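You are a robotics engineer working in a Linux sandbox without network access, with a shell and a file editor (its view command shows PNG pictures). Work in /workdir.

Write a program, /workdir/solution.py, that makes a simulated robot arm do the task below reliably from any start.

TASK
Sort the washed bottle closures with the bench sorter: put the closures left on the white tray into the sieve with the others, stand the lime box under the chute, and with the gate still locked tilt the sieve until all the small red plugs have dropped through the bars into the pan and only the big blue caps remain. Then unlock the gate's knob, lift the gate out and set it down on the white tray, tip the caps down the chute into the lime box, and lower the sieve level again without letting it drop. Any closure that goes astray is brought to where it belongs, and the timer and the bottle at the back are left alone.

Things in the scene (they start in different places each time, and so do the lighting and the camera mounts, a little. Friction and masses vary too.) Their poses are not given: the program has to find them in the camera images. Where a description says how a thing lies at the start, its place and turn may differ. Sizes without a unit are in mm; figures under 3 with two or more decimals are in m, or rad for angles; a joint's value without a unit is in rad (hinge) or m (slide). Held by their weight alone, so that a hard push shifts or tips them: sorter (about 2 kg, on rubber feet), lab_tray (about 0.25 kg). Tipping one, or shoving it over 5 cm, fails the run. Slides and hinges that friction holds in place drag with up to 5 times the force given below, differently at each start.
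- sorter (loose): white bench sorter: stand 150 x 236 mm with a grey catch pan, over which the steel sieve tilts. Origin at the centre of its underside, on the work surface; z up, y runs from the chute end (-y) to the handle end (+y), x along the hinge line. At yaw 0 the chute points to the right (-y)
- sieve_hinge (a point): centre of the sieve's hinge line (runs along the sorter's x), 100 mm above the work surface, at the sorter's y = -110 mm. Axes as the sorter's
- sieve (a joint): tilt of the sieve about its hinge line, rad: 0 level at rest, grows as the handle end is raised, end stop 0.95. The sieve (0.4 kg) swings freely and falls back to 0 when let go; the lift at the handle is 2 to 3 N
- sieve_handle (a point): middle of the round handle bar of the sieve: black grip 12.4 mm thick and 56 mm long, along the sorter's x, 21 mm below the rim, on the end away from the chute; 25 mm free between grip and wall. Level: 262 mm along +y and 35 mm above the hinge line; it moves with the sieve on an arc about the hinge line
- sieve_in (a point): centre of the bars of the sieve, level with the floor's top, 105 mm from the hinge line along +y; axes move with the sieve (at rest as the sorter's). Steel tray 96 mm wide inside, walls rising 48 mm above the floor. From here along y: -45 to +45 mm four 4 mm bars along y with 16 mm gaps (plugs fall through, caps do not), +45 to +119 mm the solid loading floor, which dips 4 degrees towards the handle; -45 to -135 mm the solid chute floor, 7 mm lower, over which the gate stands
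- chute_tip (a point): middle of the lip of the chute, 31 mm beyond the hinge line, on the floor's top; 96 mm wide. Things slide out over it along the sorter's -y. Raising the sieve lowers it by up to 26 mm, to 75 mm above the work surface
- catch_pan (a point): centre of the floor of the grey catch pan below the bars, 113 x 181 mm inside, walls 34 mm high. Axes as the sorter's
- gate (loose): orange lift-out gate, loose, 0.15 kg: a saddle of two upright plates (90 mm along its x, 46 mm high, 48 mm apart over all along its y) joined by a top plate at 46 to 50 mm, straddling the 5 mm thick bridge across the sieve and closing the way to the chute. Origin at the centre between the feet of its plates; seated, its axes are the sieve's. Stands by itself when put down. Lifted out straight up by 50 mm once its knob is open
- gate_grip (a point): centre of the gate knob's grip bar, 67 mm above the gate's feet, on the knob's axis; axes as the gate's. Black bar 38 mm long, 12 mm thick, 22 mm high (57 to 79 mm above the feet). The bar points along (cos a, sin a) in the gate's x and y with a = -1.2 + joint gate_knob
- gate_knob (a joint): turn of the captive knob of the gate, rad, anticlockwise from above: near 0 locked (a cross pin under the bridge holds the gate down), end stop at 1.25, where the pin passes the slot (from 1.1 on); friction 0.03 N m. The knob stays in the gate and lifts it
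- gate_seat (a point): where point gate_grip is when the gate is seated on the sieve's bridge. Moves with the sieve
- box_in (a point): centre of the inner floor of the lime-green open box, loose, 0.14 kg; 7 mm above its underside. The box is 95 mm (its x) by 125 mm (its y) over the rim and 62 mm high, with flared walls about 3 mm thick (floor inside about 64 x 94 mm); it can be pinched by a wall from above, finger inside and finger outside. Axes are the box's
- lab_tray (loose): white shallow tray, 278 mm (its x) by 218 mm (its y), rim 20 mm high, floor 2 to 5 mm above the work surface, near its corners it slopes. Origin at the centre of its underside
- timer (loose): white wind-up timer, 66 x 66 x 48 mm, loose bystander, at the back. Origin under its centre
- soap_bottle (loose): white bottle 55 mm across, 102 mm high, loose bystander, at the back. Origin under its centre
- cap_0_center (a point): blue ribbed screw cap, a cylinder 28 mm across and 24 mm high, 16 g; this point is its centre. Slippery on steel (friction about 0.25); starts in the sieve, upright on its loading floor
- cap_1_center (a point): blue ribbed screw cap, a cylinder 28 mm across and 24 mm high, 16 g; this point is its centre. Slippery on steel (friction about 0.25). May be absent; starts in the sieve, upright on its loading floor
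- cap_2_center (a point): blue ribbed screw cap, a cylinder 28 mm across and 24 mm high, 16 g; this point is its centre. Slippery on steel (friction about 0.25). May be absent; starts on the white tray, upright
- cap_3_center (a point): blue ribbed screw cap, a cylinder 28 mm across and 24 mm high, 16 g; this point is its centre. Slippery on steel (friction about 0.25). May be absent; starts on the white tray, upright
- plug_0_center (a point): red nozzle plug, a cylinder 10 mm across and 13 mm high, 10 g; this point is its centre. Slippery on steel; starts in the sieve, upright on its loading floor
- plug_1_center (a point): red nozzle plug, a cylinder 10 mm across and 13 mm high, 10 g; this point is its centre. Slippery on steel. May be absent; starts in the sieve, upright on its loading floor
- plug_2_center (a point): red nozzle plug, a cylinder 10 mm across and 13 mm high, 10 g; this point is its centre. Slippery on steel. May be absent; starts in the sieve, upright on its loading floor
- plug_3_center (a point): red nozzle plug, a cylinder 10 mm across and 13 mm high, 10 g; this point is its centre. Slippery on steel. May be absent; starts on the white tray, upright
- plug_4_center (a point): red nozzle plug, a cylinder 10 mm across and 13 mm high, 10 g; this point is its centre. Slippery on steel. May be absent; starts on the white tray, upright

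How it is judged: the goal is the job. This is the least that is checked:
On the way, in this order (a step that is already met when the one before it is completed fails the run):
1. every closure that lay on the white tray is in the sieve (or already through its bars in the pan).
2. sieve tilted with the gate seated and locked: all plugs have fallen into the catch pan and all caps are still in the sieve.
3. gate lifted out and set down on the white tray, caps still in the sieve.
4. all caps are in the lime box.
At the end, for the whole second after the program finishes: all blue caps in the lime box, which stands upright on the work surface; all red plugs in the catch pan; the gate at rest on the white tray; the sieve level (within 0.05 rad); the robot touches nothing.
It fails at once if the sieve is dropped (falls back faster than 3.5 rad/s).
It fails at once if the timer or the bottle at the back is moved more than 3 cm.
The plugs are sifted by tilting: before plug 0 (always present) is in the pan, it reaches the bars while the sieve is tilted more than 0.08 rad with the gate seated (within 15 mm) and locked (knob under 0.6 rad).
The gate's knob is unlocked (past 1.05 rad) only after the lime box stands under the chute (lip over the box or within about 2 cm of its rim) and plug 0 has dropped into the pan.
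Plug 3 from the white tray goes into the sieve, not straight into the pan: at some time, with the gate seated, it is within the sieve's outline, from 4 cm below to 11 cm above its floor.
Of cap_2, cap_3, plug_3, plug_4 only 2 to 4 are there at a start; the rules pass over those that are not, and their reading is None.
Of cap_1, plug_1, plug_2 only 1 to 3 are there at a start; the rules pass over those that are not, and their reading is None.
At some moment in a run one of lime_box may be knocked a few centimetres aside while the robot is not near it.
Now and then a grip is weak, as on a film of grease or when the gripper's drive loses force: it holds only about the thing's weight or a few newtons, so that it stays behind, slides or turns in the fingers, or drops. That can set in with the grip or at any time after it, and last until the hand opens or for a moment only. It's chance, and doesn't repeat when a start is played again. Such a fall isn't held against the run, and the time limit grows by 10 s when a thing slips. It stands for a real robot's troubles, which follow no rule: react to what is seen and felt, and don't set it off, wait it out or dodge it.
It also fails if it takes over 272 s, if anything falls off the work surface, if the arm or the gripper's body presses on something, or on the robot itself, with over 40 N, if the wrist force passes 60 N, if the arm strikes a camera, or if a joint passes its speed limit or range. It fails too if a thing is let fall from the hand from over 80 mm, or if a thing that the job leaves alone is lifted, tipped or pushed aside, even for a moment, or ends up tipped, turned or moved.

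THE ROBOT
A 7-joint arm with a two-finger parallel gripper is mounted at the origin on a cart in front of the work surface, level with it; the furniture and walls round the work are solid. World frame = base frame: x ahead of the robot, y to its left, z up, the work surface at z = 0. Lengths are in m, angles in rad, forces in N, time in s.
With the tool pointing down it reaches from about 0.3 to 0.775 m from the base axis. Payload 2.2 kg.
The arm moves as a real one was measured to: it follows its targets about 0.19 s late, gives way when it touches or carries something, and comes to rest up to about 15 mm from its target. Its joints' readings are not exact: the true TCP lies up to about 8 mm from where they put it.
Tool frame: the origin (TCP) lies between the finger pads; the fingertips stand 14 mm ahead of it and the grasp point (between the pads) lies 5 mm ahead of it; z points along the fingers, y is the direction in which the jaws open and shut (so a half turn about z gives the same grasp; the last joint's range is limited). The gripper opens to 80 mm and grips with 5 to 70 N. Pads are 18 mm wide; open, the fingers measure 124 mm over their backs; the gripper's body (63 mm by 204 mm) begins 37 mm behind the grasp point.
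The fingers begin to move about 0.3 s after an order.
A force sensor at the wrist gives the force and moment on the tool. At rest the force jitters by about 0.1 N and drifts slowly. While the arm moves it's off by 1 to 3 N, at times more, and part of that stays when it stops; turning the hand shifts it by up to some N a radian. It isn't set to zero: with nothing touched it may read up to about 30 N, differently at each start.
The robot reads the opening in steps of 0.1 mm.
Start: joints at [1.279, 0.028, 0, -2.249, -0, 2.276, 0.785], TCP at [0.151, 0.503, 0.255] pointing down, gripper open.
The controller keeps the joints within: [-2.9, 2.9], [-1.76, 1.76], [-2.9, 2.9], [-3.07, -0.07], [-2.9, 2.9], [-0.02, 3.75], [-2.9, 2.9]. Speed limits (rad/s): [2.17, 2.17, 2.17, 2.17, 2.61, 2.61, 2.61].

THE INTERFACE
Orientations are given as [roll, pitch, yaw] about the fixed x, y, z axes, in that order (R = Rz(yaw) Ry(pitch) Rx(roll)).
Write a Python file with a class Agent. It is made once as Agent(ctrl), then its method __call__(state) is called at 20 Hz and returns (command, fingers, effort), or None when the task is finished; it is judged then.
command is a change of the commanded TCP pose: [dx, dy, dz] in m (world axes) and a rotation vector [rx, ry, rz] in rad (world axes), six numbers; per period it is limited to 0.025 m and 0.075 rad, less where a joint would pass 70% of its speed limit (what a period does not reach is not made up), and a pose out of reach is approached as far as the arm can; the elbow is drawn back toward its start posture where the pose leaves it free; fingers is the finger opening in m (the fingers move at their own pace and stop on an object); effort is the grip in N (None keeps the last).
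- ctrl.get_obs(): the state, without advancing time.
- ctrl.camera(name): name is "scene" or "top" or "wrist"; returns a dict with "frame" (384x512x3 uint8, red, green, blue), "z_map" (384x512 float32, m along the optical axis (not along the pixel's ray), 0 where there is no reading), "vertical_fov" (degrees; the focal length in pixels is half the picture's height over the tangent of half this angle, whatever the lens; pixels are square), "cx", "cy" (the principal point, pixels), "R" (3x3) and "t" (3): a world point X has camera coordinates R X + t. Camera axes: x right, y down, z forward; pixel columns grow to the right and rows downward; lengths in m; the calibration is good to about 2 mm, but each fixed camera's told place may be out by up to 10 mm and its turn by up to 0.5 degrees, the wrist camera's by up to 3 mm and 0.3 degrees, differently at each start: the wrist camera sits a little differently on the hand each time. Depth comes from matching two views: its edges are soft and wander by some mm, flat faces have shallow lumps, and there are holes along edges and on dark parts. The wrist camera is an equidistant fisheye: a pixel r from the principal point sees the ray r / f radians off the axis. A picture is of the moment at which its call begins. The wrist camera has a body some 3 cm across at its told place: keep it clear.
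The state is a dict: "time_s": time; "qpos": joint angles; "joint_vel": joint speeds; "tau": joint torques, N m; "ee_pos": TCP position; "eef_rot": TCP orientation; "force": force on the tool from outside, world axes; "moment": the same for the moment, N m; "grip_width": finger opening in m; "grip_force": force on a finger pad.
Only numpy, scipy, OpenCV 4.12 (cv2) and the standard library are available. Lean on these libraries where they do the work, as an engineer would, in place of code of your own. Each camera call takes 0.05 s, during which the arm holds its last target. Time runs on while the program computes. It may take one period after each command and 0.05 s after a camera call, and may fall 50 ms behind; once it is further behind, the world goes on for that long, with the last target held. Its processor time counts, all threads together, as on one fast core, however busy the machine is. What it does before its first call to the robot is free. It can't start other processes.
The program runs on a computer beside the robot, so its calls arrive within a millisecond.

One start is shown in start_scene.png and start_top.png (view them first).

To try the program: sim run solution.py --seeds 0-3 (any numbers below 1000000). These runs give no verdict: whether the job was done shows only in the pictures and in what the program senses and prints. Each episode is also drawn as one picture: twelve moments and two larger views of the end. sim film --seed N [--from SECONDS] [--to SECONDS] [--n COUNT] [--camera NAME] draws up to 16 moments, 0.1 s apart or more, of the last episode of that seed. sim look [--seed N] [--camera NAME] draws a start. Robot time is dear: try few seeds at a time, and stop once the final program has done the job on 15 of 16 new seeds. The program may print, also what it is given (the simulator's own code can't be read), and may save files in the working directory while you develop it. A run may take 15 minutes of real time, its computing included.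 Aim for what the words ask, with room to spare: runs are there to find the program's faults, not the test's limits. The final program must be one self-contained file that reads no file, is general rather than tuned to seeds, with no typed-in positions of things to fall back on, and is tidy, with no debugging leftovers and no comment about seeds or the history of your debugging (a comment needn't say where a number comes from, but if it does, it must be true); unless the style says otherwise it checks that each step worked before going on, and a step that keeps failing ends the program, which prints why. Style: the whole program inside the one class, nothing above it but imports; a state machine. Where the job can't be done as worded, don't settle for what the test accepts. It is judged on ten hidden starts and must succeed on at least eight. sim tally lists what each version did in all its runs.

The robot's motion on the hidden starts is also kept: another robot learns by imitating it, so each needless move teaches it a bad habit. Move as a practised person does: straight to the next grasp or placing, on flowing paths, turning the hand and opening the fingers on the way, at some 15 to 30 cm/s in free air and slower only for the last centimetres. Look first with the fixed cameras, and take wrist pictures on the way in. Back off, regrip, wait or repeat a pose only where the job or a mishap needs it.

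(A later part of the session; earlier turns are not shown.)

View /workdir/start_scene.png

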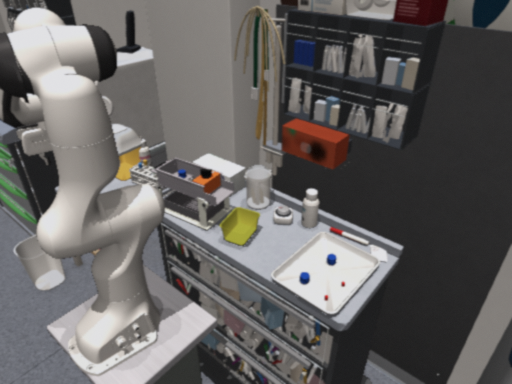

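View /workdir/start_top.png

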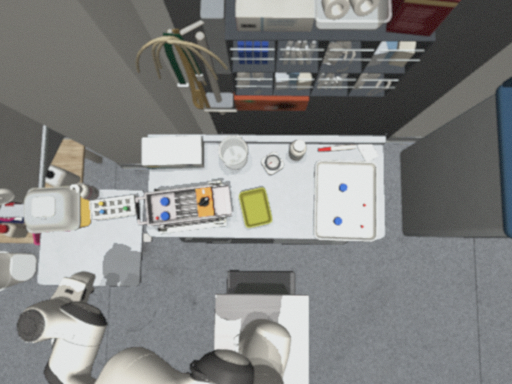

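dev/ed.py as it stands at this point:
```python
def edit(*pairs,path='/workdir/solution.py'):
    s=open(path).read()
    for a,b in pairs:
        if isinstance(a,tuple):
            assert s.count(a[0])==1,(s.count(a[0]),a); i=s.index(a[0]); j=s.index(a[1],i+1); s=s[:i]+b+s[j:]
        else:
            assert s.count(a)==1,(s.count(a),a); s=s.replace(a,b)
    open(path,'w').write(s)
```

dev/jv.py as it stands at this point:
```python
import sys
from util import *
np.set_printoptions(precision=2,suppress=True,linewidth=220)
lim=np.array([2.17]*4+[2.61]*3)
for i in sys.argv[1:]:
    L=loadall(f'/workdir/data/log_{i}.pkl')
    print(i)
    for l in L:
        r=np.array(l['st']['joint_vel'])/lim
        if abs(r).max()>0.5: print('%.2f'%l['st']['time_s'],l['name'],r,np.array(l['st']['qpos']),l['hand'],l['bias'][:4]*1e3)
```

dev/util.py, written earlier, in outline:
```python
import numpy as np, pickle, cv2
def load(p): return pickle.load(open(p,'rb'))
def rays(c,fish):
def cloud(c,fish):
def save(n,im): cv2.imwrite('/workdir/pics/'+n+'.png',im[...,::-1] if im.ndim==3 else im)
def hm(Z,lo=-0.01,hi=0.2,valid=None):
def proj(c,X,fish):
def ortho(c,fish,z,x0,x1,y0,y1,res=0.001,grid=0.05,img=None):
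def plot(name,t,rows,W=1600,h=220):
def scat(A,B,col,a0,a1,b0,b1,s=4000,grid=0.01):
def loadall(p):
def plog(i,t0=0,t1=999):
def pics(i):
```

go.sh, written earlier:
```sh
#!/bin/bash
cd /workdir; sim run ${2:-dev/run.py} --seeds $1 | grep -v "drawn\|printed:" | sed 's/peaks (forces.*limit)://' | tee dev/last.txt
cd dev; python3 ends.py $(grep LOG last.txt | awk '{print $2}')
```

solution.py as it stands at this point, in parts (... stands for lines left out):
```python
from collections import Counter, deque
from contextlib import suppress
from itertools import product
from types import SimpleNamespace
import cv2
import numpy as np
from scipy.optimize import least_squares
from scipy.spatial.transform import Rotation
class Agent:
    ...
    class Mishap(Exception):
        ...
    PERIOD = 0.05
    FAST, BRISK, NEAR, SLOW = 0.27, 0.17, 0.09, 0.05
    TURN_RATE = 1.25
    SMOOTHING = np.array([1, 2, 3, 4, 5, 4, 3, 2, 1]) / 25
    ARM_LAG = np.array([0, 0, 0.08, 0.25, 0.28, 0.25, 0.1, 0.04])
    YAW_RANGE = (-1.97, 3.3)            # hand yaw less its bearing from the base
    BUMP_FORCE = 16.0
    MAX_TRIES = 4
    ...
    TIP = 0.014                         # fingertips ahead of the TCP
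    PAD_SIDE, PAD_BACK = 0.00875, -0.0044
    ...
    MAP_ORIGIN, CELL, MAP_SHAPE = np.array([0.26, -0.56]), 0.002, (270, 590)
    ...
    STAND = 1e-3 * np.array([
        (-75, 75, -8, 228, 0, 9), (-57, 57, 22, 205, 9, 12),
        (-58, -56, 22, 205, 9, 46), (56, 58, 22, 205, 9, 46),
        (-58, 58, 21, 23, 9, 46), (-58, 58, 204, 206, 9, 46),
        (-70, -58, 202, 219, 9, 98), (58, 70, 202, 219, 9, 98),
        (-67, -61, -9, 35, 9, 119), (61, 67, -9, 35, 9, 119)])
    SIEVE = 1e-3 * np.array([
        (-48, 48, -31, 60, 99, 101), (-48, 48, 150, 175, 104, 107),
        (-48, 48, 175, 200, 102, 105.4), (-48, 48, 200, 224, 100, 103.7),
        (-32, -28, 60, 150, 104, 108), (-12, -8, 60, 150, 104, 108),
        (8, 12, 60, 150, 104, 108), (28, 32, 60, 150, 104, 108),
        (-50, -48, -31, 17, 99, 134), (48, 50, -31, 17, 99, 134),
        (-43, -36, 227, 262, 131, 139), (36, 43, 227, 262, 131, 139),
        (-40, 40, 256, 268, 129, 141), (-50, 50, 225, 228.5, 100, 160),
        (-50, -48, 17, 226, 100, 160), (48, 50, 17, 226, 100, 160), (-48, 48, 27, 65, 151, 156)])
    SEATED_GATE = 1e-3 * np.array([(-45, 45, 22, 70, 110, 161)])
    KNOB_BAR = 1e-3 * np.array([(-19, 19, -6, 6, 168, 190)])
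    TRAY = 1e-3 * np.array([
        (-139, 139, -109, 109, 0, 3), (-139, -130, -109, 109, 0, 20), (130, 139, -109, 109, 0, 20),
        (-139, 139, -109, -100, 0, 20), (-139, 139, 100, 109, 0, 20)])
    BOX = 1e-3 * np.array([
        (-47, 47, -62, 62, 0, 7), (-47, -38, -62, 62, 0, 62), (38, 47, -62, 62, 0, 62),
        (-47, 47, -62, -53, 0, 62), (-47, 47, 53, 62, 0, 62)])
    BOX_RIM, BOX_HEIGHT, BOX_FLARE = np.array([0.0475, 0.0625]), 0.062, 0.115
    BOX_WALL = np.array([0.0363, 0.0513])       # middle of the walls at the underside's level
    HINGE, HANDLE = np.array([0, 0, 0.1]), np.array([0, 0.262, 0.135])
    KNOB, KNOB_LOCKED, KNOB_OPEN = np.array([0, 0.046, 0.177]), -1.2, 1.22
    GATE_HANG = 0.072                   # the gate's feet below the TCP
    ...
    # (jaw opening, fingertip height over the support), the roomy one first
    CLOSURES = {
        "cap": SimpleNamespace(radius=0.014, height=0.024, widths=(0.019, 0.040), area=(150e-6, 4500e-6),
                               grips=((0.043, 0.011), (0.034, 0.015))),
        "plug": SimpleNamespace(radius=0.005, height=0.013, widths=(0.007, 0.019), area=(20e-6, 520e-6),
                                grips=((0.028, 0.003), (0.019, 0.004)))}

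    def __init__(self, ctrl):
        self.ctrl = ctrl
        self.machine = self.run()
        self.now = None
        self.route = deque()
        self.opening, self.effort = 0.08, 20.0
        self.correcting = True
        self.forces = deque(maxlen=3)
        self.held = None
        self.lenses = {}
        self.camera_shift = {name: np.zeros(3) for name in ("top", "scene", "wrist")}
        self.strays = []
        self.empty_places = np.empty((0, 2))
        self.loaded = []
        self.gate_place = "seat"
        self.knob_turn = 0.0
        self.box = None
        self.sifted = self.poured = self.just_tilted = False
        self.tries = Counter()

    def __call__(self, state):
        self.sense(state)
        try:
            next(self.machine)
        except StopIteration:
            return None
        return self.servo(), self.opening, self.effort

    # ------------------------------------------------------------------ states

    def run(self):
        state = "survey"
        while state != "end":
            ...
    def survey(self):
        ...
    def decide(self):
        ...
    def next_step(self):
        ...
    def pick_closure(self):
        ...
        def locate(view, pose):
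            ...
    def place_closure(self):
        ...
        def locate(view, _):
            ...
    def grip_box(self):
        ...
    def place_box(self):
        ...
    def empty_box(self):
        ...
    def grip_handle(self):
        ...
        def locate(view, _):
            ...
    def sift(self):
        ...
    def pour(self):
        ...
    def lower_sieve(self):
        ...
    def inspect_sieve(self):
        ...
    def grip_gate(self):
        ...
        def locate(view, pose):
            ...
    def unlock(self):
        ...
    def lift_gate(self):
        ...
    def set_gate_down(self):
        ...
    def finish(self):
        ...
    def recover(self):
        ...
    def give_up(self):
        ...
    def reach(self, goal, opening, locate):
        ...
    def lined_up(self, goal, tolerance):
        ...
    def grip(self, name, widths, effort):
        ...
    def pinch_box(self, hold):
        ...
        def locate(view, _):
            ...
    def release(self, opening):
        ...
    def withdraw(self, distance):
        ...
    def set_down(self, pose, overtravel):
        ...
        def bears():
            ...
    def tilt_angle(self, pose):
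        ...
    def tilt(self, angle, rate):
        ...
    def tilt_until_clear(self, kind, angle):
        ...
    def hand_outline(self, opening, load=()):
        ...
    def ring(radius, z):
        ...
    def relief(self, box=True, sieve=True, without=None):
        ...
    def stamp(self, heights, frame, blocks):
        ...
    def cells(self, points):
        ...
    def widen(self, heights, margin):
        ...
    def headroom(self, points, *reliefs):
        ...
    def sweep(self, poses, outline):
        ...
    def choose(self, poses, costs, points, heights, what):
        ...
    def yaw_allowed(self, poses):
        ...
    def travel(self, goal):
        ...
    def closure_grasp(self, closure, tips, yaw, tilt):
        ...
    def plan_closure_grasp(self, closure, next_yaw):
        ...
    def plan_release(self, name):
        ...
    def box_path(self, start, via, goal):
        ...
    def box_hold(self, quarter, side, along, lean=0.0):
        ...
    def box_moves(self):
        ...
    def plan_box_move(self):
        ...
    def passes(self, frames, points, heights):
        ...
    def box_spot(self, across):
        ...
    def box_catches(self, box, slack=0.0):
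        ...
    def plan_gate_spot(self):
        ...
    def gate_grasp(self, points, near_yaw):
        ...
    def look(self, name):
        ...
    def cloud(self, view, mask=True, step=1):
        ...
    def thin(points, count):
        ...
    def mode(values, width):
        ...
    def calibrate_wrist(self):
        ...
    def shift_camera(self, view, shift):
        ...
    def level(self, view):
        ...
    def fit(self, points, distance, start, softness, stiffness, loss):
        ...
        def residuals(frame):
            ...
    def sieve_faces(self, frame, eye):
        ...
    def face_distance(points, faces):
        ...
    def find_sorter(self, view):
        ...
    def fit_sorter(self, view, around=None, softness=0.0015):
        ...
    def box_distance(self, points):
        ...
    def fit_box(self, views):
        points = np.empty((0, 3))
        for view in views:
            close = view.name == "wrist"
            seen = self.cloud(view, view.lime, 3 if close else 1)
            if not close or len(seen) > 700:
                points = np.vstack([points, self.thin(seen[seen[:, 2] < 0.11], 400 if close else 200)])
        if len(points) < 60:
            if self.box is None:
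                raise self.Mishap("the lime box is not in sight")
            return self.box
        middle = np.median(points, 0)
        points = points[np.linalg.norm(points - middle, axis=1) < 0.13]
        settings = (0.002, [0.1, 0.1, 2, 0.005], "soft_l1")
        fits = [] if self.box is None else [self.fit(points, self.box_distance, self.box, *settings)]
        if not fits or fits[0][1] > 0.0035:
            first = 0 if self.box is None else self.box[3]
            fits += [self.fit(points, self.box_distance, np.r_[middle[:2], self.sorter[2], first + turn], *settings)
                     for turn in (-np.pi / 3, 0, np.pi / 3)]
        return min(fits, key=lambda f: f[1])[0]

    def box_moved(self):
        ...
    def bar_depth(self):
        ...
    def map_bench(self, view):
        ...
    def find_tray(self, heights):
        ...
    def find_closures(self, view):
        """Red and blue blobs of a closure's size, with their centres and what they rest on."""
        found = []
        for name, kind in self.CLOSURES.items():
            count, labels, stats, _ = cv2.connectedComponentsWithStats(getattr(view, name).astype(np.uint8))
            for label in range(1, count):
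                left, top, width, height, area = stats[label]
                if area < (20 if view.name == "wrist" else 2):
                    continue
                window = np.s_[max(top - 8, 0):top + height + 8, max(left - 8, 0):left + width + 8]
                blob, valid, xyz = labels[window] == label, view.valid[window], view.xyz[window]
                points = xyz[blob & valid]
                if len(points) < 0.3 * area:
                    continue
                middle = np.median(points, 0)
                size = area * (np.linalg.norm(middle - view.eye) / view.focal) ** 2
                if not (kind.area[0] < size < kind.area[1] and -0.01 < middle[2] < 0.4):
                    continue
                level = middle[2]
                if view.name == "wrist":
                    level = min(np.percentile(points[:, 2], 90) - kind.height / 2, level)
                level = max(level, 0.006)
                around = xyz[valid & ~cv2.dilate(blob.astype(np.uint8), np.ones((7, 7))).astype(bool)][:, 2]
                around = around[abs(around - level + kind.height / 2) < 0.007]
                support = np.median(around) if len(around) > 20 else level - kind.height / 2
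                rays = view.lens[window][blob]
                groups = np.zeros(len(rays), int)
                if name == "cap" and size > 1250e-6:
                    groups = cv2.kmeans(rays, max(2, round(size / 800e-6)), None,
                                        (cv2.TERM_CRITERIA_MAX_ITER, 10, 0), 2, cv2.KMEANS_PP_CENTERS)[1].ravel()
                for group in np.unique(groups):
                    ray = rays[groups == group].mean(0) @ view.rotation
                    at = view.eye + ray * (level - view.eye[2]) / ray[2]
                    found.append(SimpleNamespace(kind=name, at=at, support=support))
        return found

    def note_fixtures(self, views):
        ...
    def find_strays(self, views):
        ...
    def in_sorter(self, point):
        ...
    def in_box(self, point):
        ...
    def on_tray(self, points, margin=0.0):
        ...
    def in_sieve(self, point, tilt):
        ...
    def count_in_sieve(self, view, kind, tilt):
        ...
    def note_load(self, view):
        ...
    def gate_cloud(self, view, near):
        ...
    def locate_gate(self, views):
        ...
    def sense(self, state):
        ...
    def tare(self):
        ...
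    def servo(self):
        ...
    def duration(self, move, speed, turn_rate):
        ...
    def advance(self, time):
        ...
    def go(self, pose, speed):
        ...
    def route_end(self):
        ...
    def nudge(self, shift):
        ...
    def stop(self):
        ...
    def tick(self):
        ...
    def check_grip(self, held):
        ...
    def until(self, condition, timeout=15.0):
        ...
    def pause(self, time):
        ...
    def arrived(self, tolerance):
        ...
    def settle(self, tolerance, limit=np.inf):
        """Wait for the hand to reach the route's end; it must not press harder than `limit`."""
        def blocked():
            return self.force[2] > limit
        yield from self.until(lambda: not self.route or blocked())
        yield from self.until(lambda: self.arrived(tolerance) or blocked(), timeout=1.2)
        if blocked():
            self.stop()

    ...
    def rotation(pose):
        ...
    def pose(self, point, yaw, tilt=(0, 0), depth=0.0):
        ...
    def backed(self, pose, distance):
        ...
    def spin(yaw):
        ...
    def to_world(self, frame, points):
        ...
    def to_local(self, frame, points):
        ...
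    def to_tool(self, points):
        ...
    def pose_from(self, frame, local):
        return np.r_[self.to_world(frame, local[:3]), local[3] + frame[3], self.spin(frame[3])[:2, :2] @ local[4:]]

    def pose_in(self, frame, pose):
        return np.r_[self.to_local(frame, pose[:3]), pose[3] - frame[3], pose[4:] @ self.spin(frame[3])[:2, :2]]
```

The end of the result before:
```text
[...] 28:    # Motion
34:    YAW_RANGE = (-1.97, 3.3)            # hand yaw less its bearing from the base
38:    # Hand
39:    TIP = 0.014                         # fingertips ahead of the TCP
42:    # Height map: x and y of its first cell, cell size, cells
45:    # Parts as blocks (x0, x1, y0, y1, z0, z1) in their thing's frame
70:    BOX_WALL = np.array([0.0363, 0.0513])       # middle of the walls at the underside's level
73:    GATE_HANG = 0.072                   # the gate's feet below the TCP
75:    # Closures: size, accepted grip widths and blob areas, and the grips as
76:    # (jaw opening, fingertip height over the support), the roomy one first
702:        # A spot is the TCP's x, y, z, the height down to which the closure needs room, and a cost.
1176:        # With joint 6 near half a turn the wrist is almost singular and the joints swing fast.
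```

```bash
cd /workdir/dev; python3 - <<'E'
from ed import edit
edit(
(("    def __init__","    def __call__"),'''    def __init__(self, ctrl):
        self.ctrl = ctrl
        self.machine = self.run()

        # Progress of the job
        self.sifted = self.poured = self.just_tilted = False
        self.tries = Counter()
        self.failed_state = self.verdict = None
        self.release_pose = self.box_plan = self.level_pose = None

        # What is known of the bench
        self.sorter = self.box = self.tray = self.bench = self.fixtures = None
        self.gate_place, self.gate_points, self.gate_hang = "seat", None, self.GATE_HANG
        self.knob_turn = 0.0
        self.strays, self.loaded = [], []
        self.empty_places = np.empty((0, 2))

        # Cameras
        self.lenses, self.fixed_views = {}, []
        self.camera_shift = {name: np.zeros(3) for name in ("top", "scene", "wrist")}

        # Arm and hand
        self.now = self.hand = self.aim = self.held = None
        self.route, self.clear_height, self.correcting = deque(), 0.0, True
        self.opening, self.effort = 0.08, 20.0
        self.forces = deque(maxlen=3)

'''),
("""            fits += [self.fit(points, self.box_distance, np.r_[middle[:2], self.sorter[2], first + turn], *settings)
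                     for turn in (-np.pi / 3, 0, np.pi / 3)]
""","""            starts = [np.r_[middle[:2], self.sorter[2], first + turn] for turn in (-np.pi / 3, 0, np.pi / 3)]
            fits += [self.fit(points, self.box_distance, start, *settings) for start in starts]
"""),
("""                    groups = cv2.kmeans(rays, max(2, round(size / 800e-6)), None,
                                        (cv2.TERM_CRITERIA_MAX_ITER, 10, 0), 2, cv2.KMEANS_PP_CENTERS)[1].ravel()
""","""                    touching, rounds = max(2, round(size / 800e-6)), (cv2.TERM_CRITERIA_MAX_ITER, 10, 0)
                    groups = cv2.kmeans(rays, touching, None, rounds, 2, cv2.KMEANS_PP_CENTERS)[1].ravel()
"""),
("""        return np.r_[self.to_world(frame, local[:3]), local[3] + frame[3], self.spin(frame[3])[:2, :2] @ local[4:]]
""","""        tilt = self.spin(frame[3])[:2, :2] @ local[4:]
        return np.r_[self.to_world(frame, local[:3]), local[3] + frame[3], tilt]
"""),
("""        return np.r_[self.to_local(frame, pose[:3]), pose[3] - frame[3], pose[4:] @ self.spin(frame[3])[:2, :2]]
""","""        tilt = pose[4:] @ self.spin(frame[3])[:2, :2]
        return np.r_[self.to_local(frame, pose[:3]), pose[3] - frame[3], tilt]
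"""),
('''"""Wait for the hand to reach the route's end; it must not press harder than `limit`."""''',
 '''"""Wait for the hand to reach the route's end; stop it if it presses down harder than `limit`."""'''),
)
E
cd ..; sim run solution.py --seeds 100-103
```

```text
seed 100: ran (72.8 s)
  peaks (forces smoothed over 0.04 s; joint_speed as a share of its limit): {'wrist_N': 6.68, 'joint_speed': 0.48}
  printed:
    Done: the sieve is empty and level, the gate is on the tray, and no closure is seen astray.
seed 101: ran (85.45 s)
  peaks (forces smoothed over 0.04 s; joint_speed as a share of its limit): {'wrist_N': 6.43, 'joint_speed': 0.69}
  printed:
    39.4 s, grip_handle: the box has moved from under the chute
    45.5 s, grip_box: the hand does not get there
    Done: the sieve is empty and level, the gate is on the tray, and no closure is seen astray.
seed 102: ran (76.7 s, 0.05 s of it while the program computed)
  peaks (forces smoothed over 0.04 s; joint_speed as a share of its limit): {'wrist_N': 11.35, 'joint_speed': 0.52}
  printed:
    Done: the sieve is empty and level, the gate is on the tray, and no closure is seen astray.
seed 103: ran (76.45 s, 0.05 s of it while the program computed)
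  peaks (forces smoothed over 0.04 s; joint_speed as a share of its limit): {'wrist_N': 7.52, 'joint_speed': 0.49}
  printed:
    Done: the sieve is empty and level, the gate is on the tray, and no closure is seen astray.
seed 100 drawn, picture: /workdir/pics/film_43_100.png
seed 101 drawn, picture: /workdir/pics/film_43_101.png
seed 102 drawn, picture: /workdir/pics/film_43_102.png
seed 103 drawn, picture: /workdir/pics/film_43_103.png
4 run
```

View /workdir/pics/film_43_101.png

```bash
cd /workdir; sim film --seed 101 --from 38 --to 53 --n 16 --camera wrist; sim film --help
```

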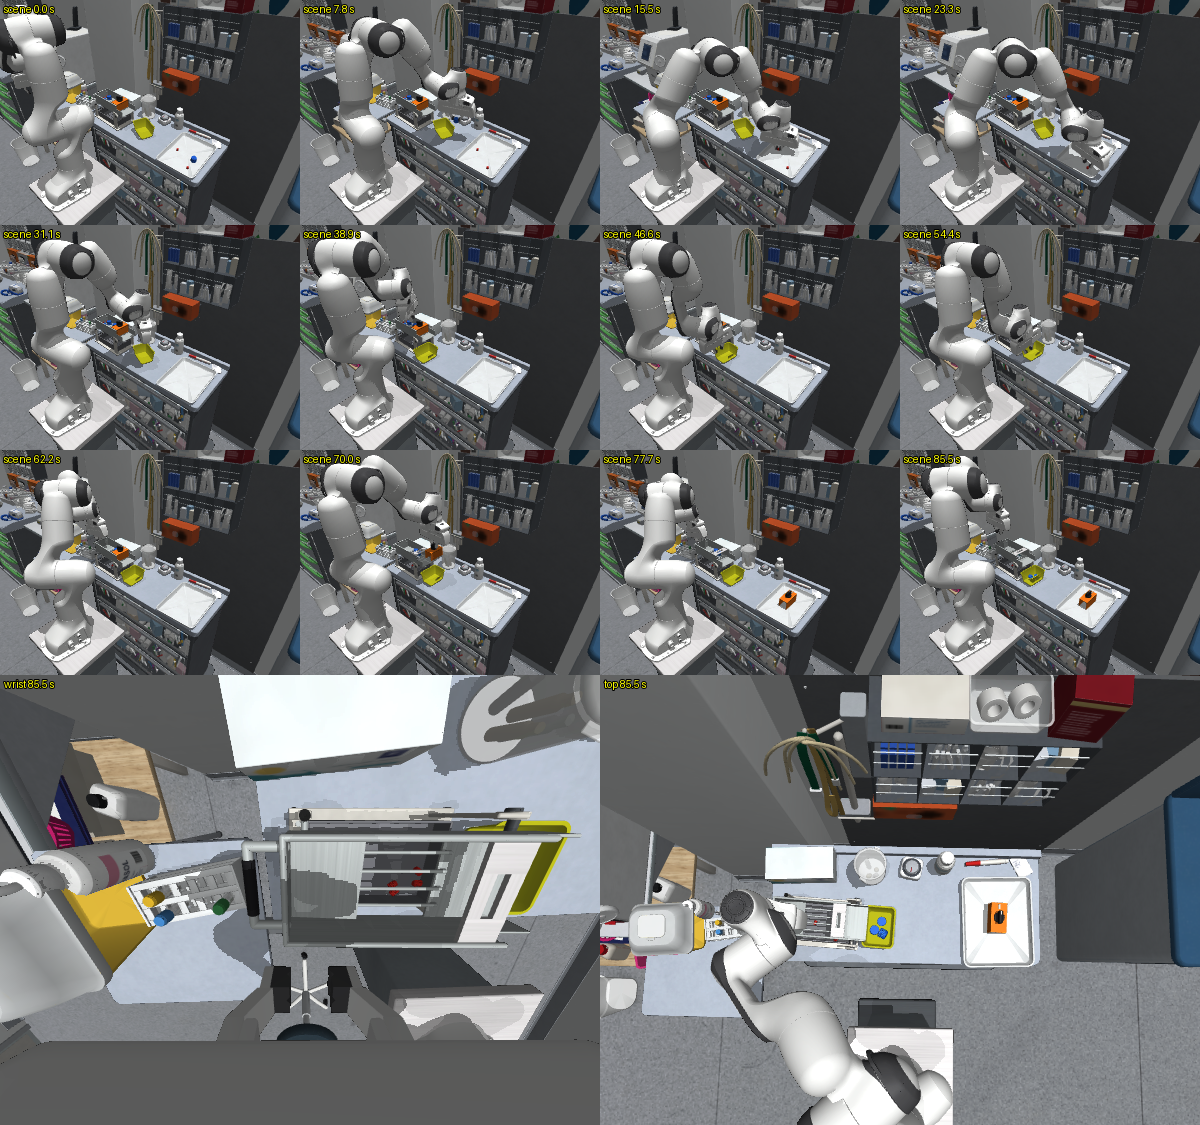

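```text
picture: /workdir/pics/part_2_101.png
usage: sim film [-h] [--seed SEED] [--from START] [--to STOP] [--n N]
                [--camera CAMERA]

options:
  -h, --help       show this help message and exit
  --seed SEED
  --from START
  --to STOP
  --n N
  --camera CAMERA
```

View /workdir/pics/part_2_101.png

```bash
cd /workdir; cat > dev/endsheet.py <<'E'
import sys,glob,cv2,numpy as np,os
rows=[]
for s in sys.argv[1:]:
    f=max(glob.glob(f'/workdir/pics/film_*_{s}.png'),key=os.path.getmtime); im=cv2.imread(f)
    w=cv2.resize(im[740:1020,200:600],(600,420),interpolation=cv2.INTER_CUBIC); t=cv2.resize(im[830:990,750:1060],(814,420),interpolation=cv2.INTER_CUBIC)
    z=cv2.resize(im[50:190,70:240],(510,420),interpolation=cv2.INTER_CUBIC)
    r=np.hstack([z,w,t]); cv2.putText(r,s,(5,25),0,.9,(255,0,255),2); rows.append(r)
cv2.imwrite('/workdir/pics/e.png',np.vstack(rows))
E
python3 dev/endsheet.py 100 101 102 103
```

View /workdir/pics/e.png

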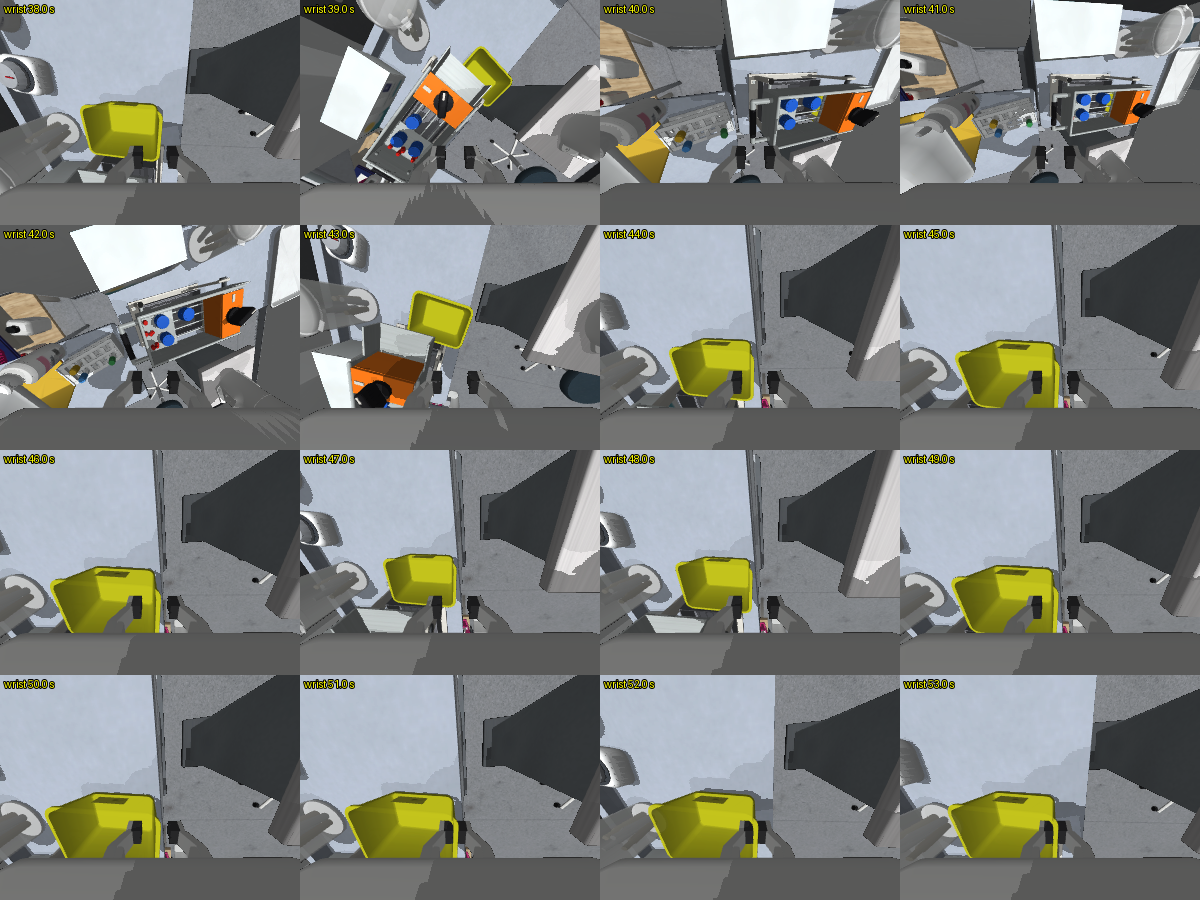

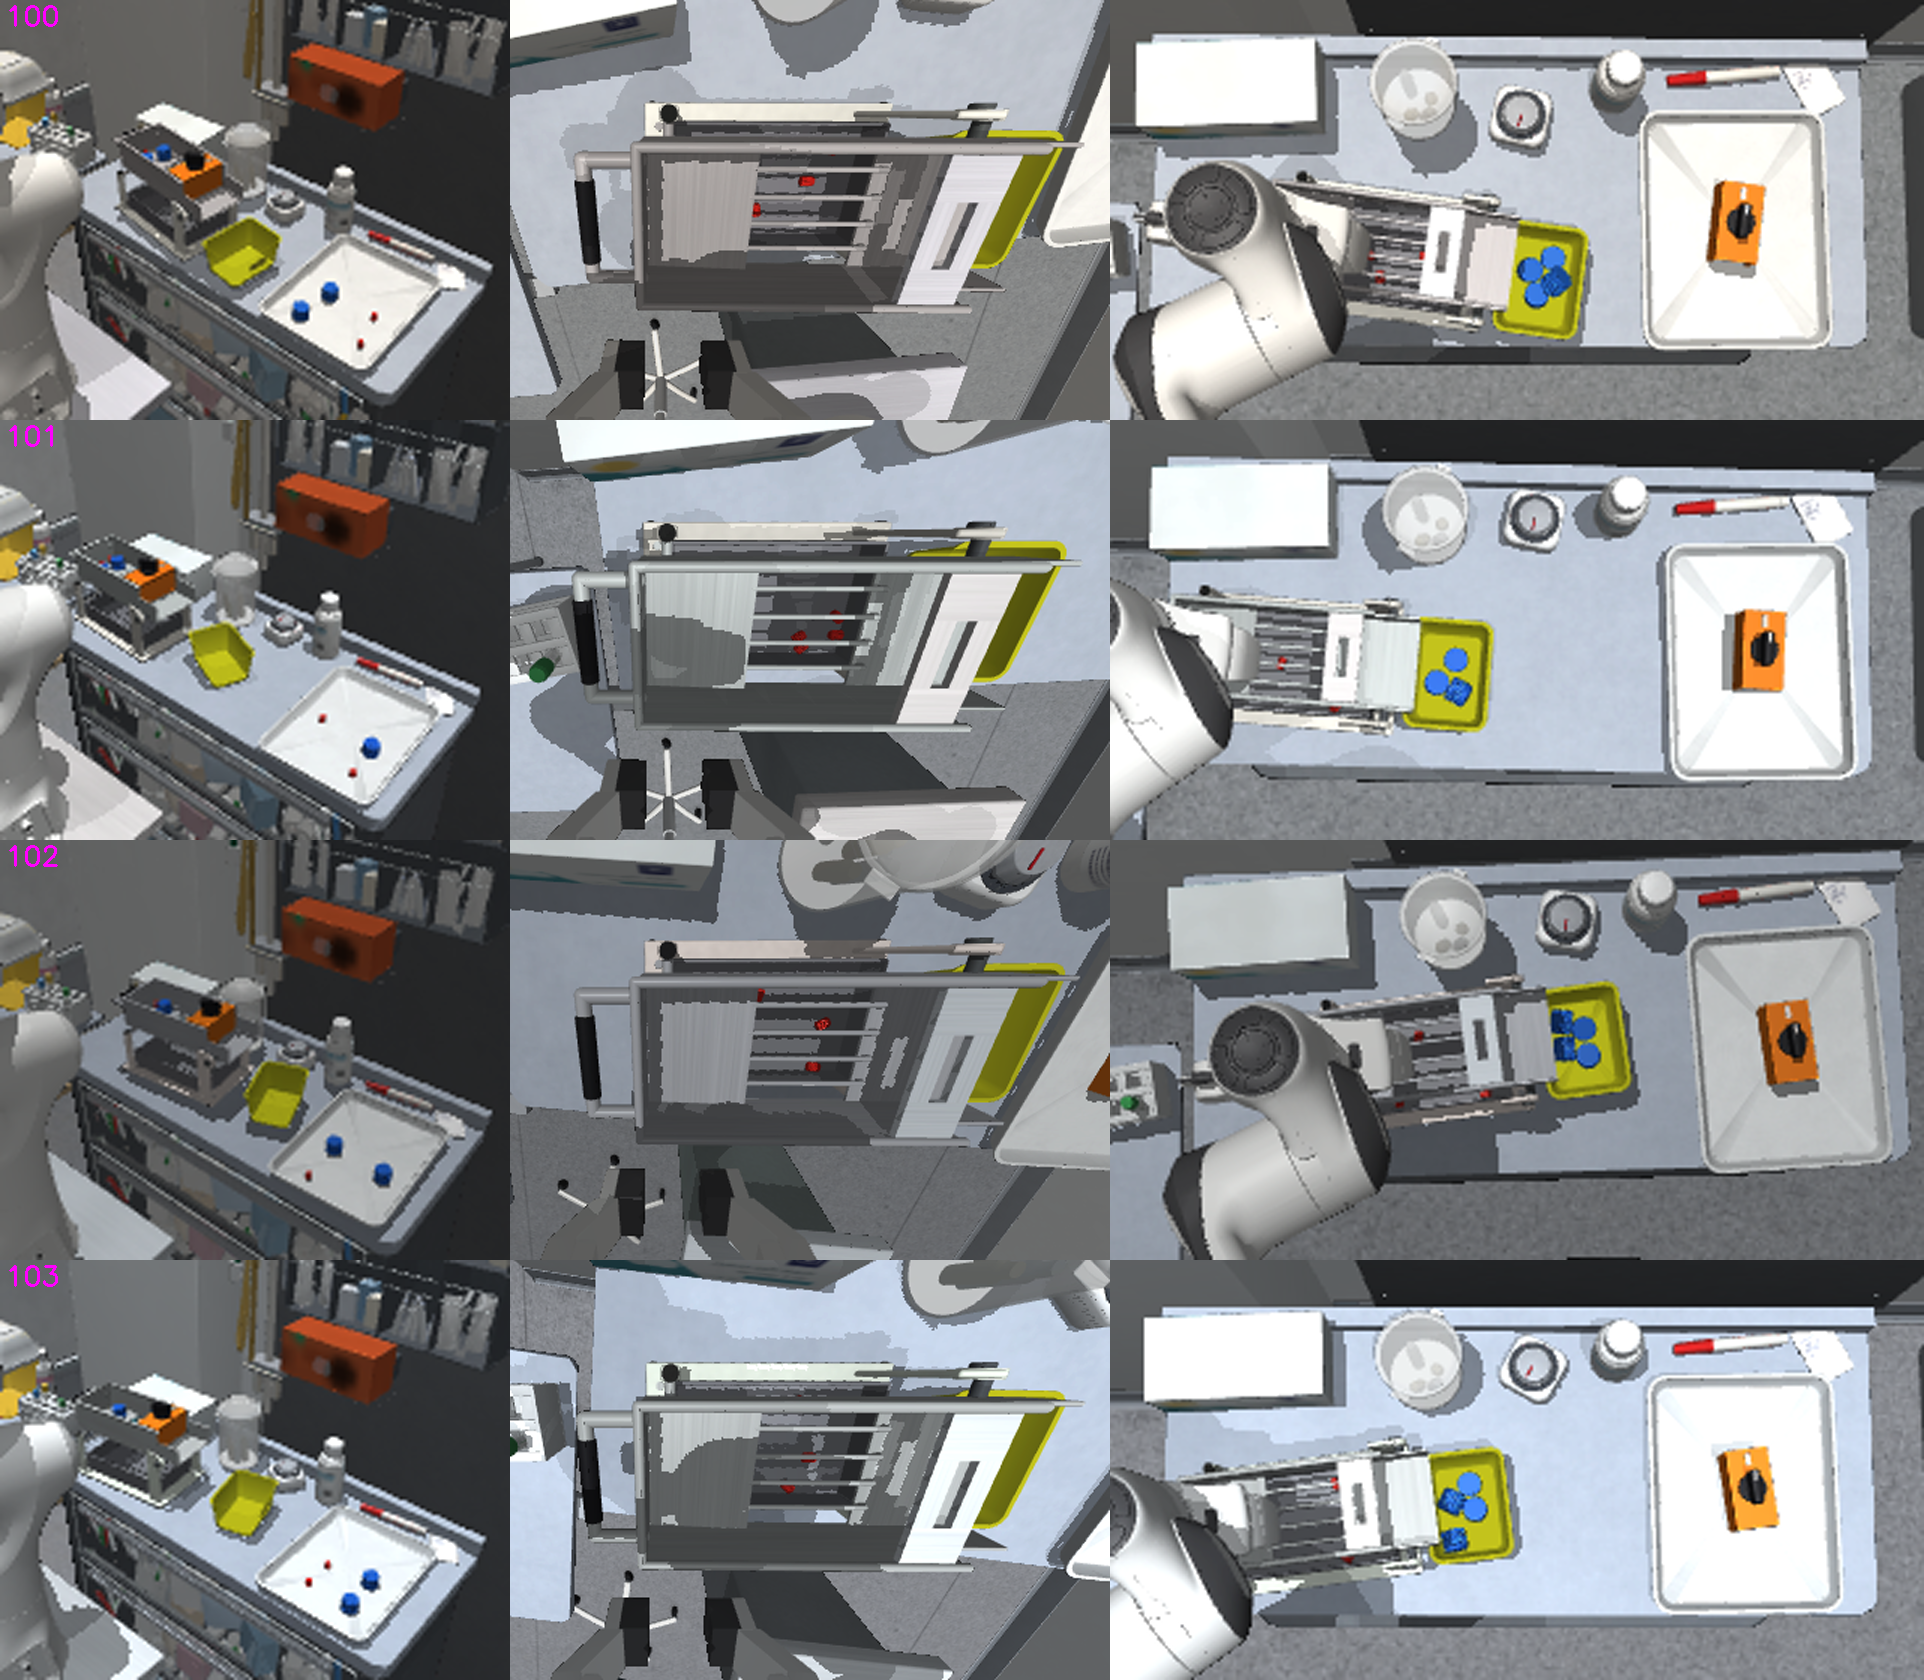

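```bash
cd /workdir/dev; ./go.sh 101; id=$(grep LOG last.txt | awk '{print $2}'); python3 jv.py $id | cut -c1-190; python3 -c "
from util import *
plog('$id',38,56)"
```

View /workdir/pics/p.png

```text
seed 101: ran (65.2 s, 0.05 s of it while the program computed)
   {'wrist_N': 3.98, 'joint_speed': 0.7}
    LOG 30081_3034
    39.5 s, grip_handle: the box has moved from under the chute
    43.6 s, pick_closure: the wrist camera does not find it
    49.4 s, grip_box: the hand does not get there
    54.0 s, grip_box: the hand does not get there
    58.5 s, grip_box: the hand does not get there
    62.7 s, grip_box: the hand does not get there
    Stopped: grip_box keeps failing (the hand does not get there).
    survey@0.0 pick_closure@2.5 place_closure@6.2 pick_closure@10.9 place_closure@15.1 pick_closure@19.6 place_closure@24.4 grip_box@29.4 place_box@33.2 grip_handle@37.3 recover@39.5 pick_closure@41.5 recover@43.6 grip_box@45.5 recover@49.4 grip_box@51.4 recover@54.0 grip_box@55.9 recover@58.5 grip_box@60.2 give_up@62.7
1 run
30081_3034
34.75 place_box [ 0.28 -0.03 -0.18 -0.07 -0.1   0.04  0.5 ] [ 0.2   0.19 -0.1  -2.74  0.36  3.04  1.81] [ 0.41  0.01  0.07 -1.28  0.03 -0.11] [-7.03 -0.88 11.12 -1.87]
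34.80 place_box [ 0.29 -0.03 -0.19 -0.06 -0.11  0.04  0.5 ] [ 0.23  0.19 -0.12 -2.74  0.34  3.04  1.87] [ 0.41  0.02  0.07 -1.32  0.02 -0.11] [-6.98 -0.7  11.09 -2.01]
42.10 pick_closure [ 0.07 -0.24  0.01 -0.52  0.03  0.28  0.1 ] [ 0.81  0.39  0.01 -1.79 -0.17  1.96  1.75] [ 0.43  0.42  0.23 -0.06 -0.26  0.03] [-13.24  -6.24   6.38   9.95]
42.15 pick_closure [ 0.07 -0.25  0.02 -0.54  0.03  0.28  0.1 ] [ 0.82  0.36  0.01 -1.85 -0.17  2.    1.76] [ 0.42  0.42  0.22 -0.06 -0.25  0.03] [-13.83  -6.89   6.87   7.88]
42.20 pick_closure [ 0.06 -0.26  0.03 -0.54  0.03  0.28  0.1 ] [ 0.83  0.33  0.01 -1.91 -0.16  2.04  1.78] [ 0.4   0.42  0.21 -0.06 -0.24  0.02] [-14.29  -7.54   7.38   6.01]
42.25 pick_closure [ 0.06 -0.26  0.03 -0.54  0.04  0.28  0.1 ] [ 0.83  0.3   0.01 -1.97 -0.16  2.07  1.79] [ 0.39  0.41  0.21 -0.07 -0.23  0.02] [-14.57  -8.19   7.88   4.35]
42.30 pick_closure [ 0.06 -0.26  0.04 -0.53  0.04  0.28  0.1 ] [ 0.84  0.28  0.02 -2.02 -0.15  2.11  1.8 ] [ 0.38  0.41  0.2  -0.07 -0.22  0.02] [-14.65  -8.84   8.33   2.86]
42.35 pick_closure [ 0.06 -0.25  0.04 -0.51  0.04  0.28  0.09] [ 0.85  0.25  0.02 -2.08 -0.15  2.15  1.82] [ 0.36  0.4   0.2  -0.07 -0.21  0.02] [-14.53  -9.39   8.71   1.55]
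47.20 grip_box [-0.52  0.26  0.4   0.06  0.02  0.19  0.12] [ 0.33 -0.23 -0.12 -2.99 -0.29  2.88  2.83] [ 0.33  0.08  0.14 -1.56 -0.02 -0.13] [-6.72 -3.04  1.97 -6.15]
47.25 grip_box [-0.59  0.27  0.53  0.06  0.04  0.17  0.09] [ 0.27 -0.2  -0.07 -2.99 -0.28  2.9   2.85] [ 0.33  0.08  0.13 -1.59 -0.03 -0.13] [-6.07 -3.17  1.32 -9.4 ]
47.30 grip_box [-0.63  0.27  0.61  0.06  0.04  0.15  0.07] [ 0.2  -0.17 -0.01 -2.98 -0.28  2.92  2.86] [ 0.33  0.08  0.13 -1.61 -0.03 -0.13] [ -5.42  -3.26   0.67 -12.65]
47.35 grip_box [-0.66  0.25  0.65  0.06  0.04  0.13  0.06] [ 0.13 -0.14  0.06 -2.97 -0.27  2.94  2.86] [ 0.33  0.08  0.12 -1.62 -0.04 -0.13] [ -4.77  -3.33   0.02 -15.9 ]
47.40 grip_box [-0.67  0.22  0.68  0.06  0.03  0.1   0.05] [ 0.06 -0.12  0.13 -2.97 -0.27  2.96  2.87] [ 0.33  0.07  0.12 -1.63 -0.04 -0.12] [ -4.12  -3.38  -0.63 -19.15]
47.45 grip_box [-0.68  0.19  0.68  0.05  0.01  0.08  0.04] [-0.01 -0.09  0.21 -2.96 -0.27  2.97  2.88] [ 0.33  0.07  0.11 -1.64 -0.04 -0.12] [ -3.47  -3.45  -1.28 -22.4 ]
47.55 grip_box [-0.63  0.12  0.62  0.04 -0.    0.04  0.02] [-0.16 -0.06  0.36 -2.95 -0.27  2.99  2.88] [ 0.34  0.08  0.1  -1.64 -0.04 -0.11] [ -2.82  -3.59  -1.93 -25.65]
47.60 grip_box [-0.52  0.09  0.49  0.03  0.    0.03  0.  ] [-0.22 -0.05  0.41 -2.95 -0.27  2.99  2.89] [ 0.34  0.08  0.1  -1.65 -0.04 -0.1 ] [ -2.17  -3.72  -2.58 -28.9 ]
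47.65 grip_box [-0.53  0.06  0.51  0.03  0.    0.04  0.  ] [-0.28 -0.04  0.47 -2.94 -0.27  2.99  2.89] [ 0.34  0.08  0.1  -1.65 -0.04 -0.1 ] [ -1.52  -3.83  -3.23 -32.15]
47.70 grip_box [-0.56  0.05  0.54  0.02  0.    0.04 -0.  ] [-0.34 -0.03  0.53 -2.94 -0.27  3.    2.89] [ 0.34  0.08  0.1  -1.65 -0.04 -0.1 ] [ -0.87  -3.95  -3.88 -35.4 ]
47.75 grip_box [-0.55  0.04  0.53  0.01  0.    0.04 -0.  ] [-0.4  -0.03  0.58 -2.94 -0.27  3.    2.89] [ 0.34  0.08  0.1  -1.65 -0.03 -0.1 ] [ -0.22  -4.05  -4.53 -38.65]
48.10 grip_box [ 0.51  0.04 -0.55  0.01 -0.01  0.02  0.  ] [-0.44 -0.    0.58 -2.93 -0.28  3.04  2.89] [ 0.34  0.07  0.09 -1.69 -0.01 -0.11] [  4.33  -1.26  -9.08 -45.83]
48.15 grip_box [ 0.59  0.04 -0.61  0.01 -0.    0.02  0.  ] [-0.38  0.    0.52 -2.93 -0.28  3.04  2.89] [ 0.34  0.07  0.09 -1.69 -0.01 -0.11] [  4.98  -0.61  -9.73 -44.41]
48.20 grip_box [ 0.64  0.04 -0.64  0.01 -0.    0.02  0.  ] [-0.31  0.01  0.45 -2.93 -0.28  3.04  2.89] [ 0.34  0.07  0.09 -1.69 -0.01 -0.11] [  5.63   0.04 -10.38 -42.9 ]
48.25 grip_box [ 0.67  0.03 -0.66  0.01 -0.    0.02  0.  ] [-0.24  0.01  0.38 -2.93 -0.28  3.04  2.89] [ 0.34  0.07  0.09 -1.69 -0.01 -0.11] [  6.28   0.69 -11.03 -41.54]
48.30 grip_box [ 0.69  0.03 -0.67  0.01 -0.    0.02  0.  ] [-0.17  0.02  0.31 -2.93 -0.28  3.05  2.89] [ 0.34  0.07  0.09 -1.69 -0.01 -0.11] [  6.93   1.34 -11.68 -40.46]
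48.35 grip_box [ 0.7   0.03 -0.68  0.01 -0.    0.03  0.  ] [-0.09  0.02  0.23 -2.93 -0.28  3.05  2.89] [ 0.34  0.07  0.09 -1.68 -0.01 -0.11] [  7.58   1.89 -12.33 -39.73]
48.40 grip_box [ 0.69  0.04 -0.67  0.01 -0.    0.03  0.  ] [-0.02  0.02  0.16 -2.93 -0.28  3.05  2.89] [ 0.34  0.07  0.09 -1.68 -0.   -0.11] [  8.23   2.32 -12.98 -39.34]
48.45 grip_box [ 0.64  0.04 -0.62  0.01 -0.    0.03  0.  ] [ 0.06  0.03  0.09 -2.93 -0.28  3.06  2.89] [ 0.34  0.07  0.09 -1.68 -0.   -0.11] [  8.88   2.62 -13.63 -39.33]
48.50 grip_box [ 0.55  0.05 -0.52  0.02 -0.    0.03  0.  ] [ 0.12  0.03  0.03 -2.92 -0.28  3.06  2.89] [ 0.34  0.07  0.09 -1.67 -0.   -0.11] [  9.53   2.79 -14.28 -39.74]
56.50 grip_box [-0.55  0.13  0.57  0.01  0.    0.09  0.01] [ 0.18 -0.08 -0.01 -2.95 -0.25  2.97  2.88] [ 0.34  0.07  0.11 -1.67 -0.02 -0.11] [ 10.88  -0.3  -40.   -50.48]
56.55 grip_box [-0.61  0.12  0.62  0.02  0.    0.07  0.01] [ 0.12 -0.07  0.06 -2.95 -0.25  2.98  2.88] [ 0.34  0.07  0.11 -1.67 -0.03 -0.11] [ 11.53  -0.15 -40.   -52.2 ]
56.65 grip_box [-0.53  0.09  0.51  0.03  0.    0.05 -0.  ] [-0.01 -0.05  0.19 -2.94 -0.25  2.99  2.88] [ 0.34  0.07  0.1  -1.67 -0.03 -0.11] [ 12.18   0.09 -40.   -53.84]
56.95 grip_box [ 0.51  0.06 -0.54  0.02 -0.    0.04  0.  ] [-0.01 -0.    0.15 -2.93 -0.26  3.02  2.88] [ 0.35  0.07  0.1  -1.7  -0.01 -0.11] [ 15.35   3.53 -40.   -51.52]
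57.00 grip_box [ 0.58  0.06 -0.58  0.02 -0.    0.04  0.  ] [ 0.05  0.    0.09 -2.92 -0.26  3.03  2.88] [ 0.35  0.07  0.09 -1.7  -0.01 -0.11] [ 15.64   4.18 -40.   -49.29]
57.05 grip_box [ 0.58  0.06 -0.56  0.01 -0.    0.05  0.  ] [ 0.11  0.01  0.03 -2.92 -0.26  3.04  2.88] [ 0.35  0.07  0.09 -1.7  -0.01 -0.11] [ 15.94   4.83 -40.   -47.21]
57.10 grip_box [ 0.53  0.07 -0.48  0.02 -0.    0.05  0.  ] [ 0.17  0.02 -0.02 -2.92 -0.26  3.04  2.88] [ 0.35  0.07  0.09 -1.69 -0.01 -0.11] [ 16.26   5.48 -40.   -45.64]
```

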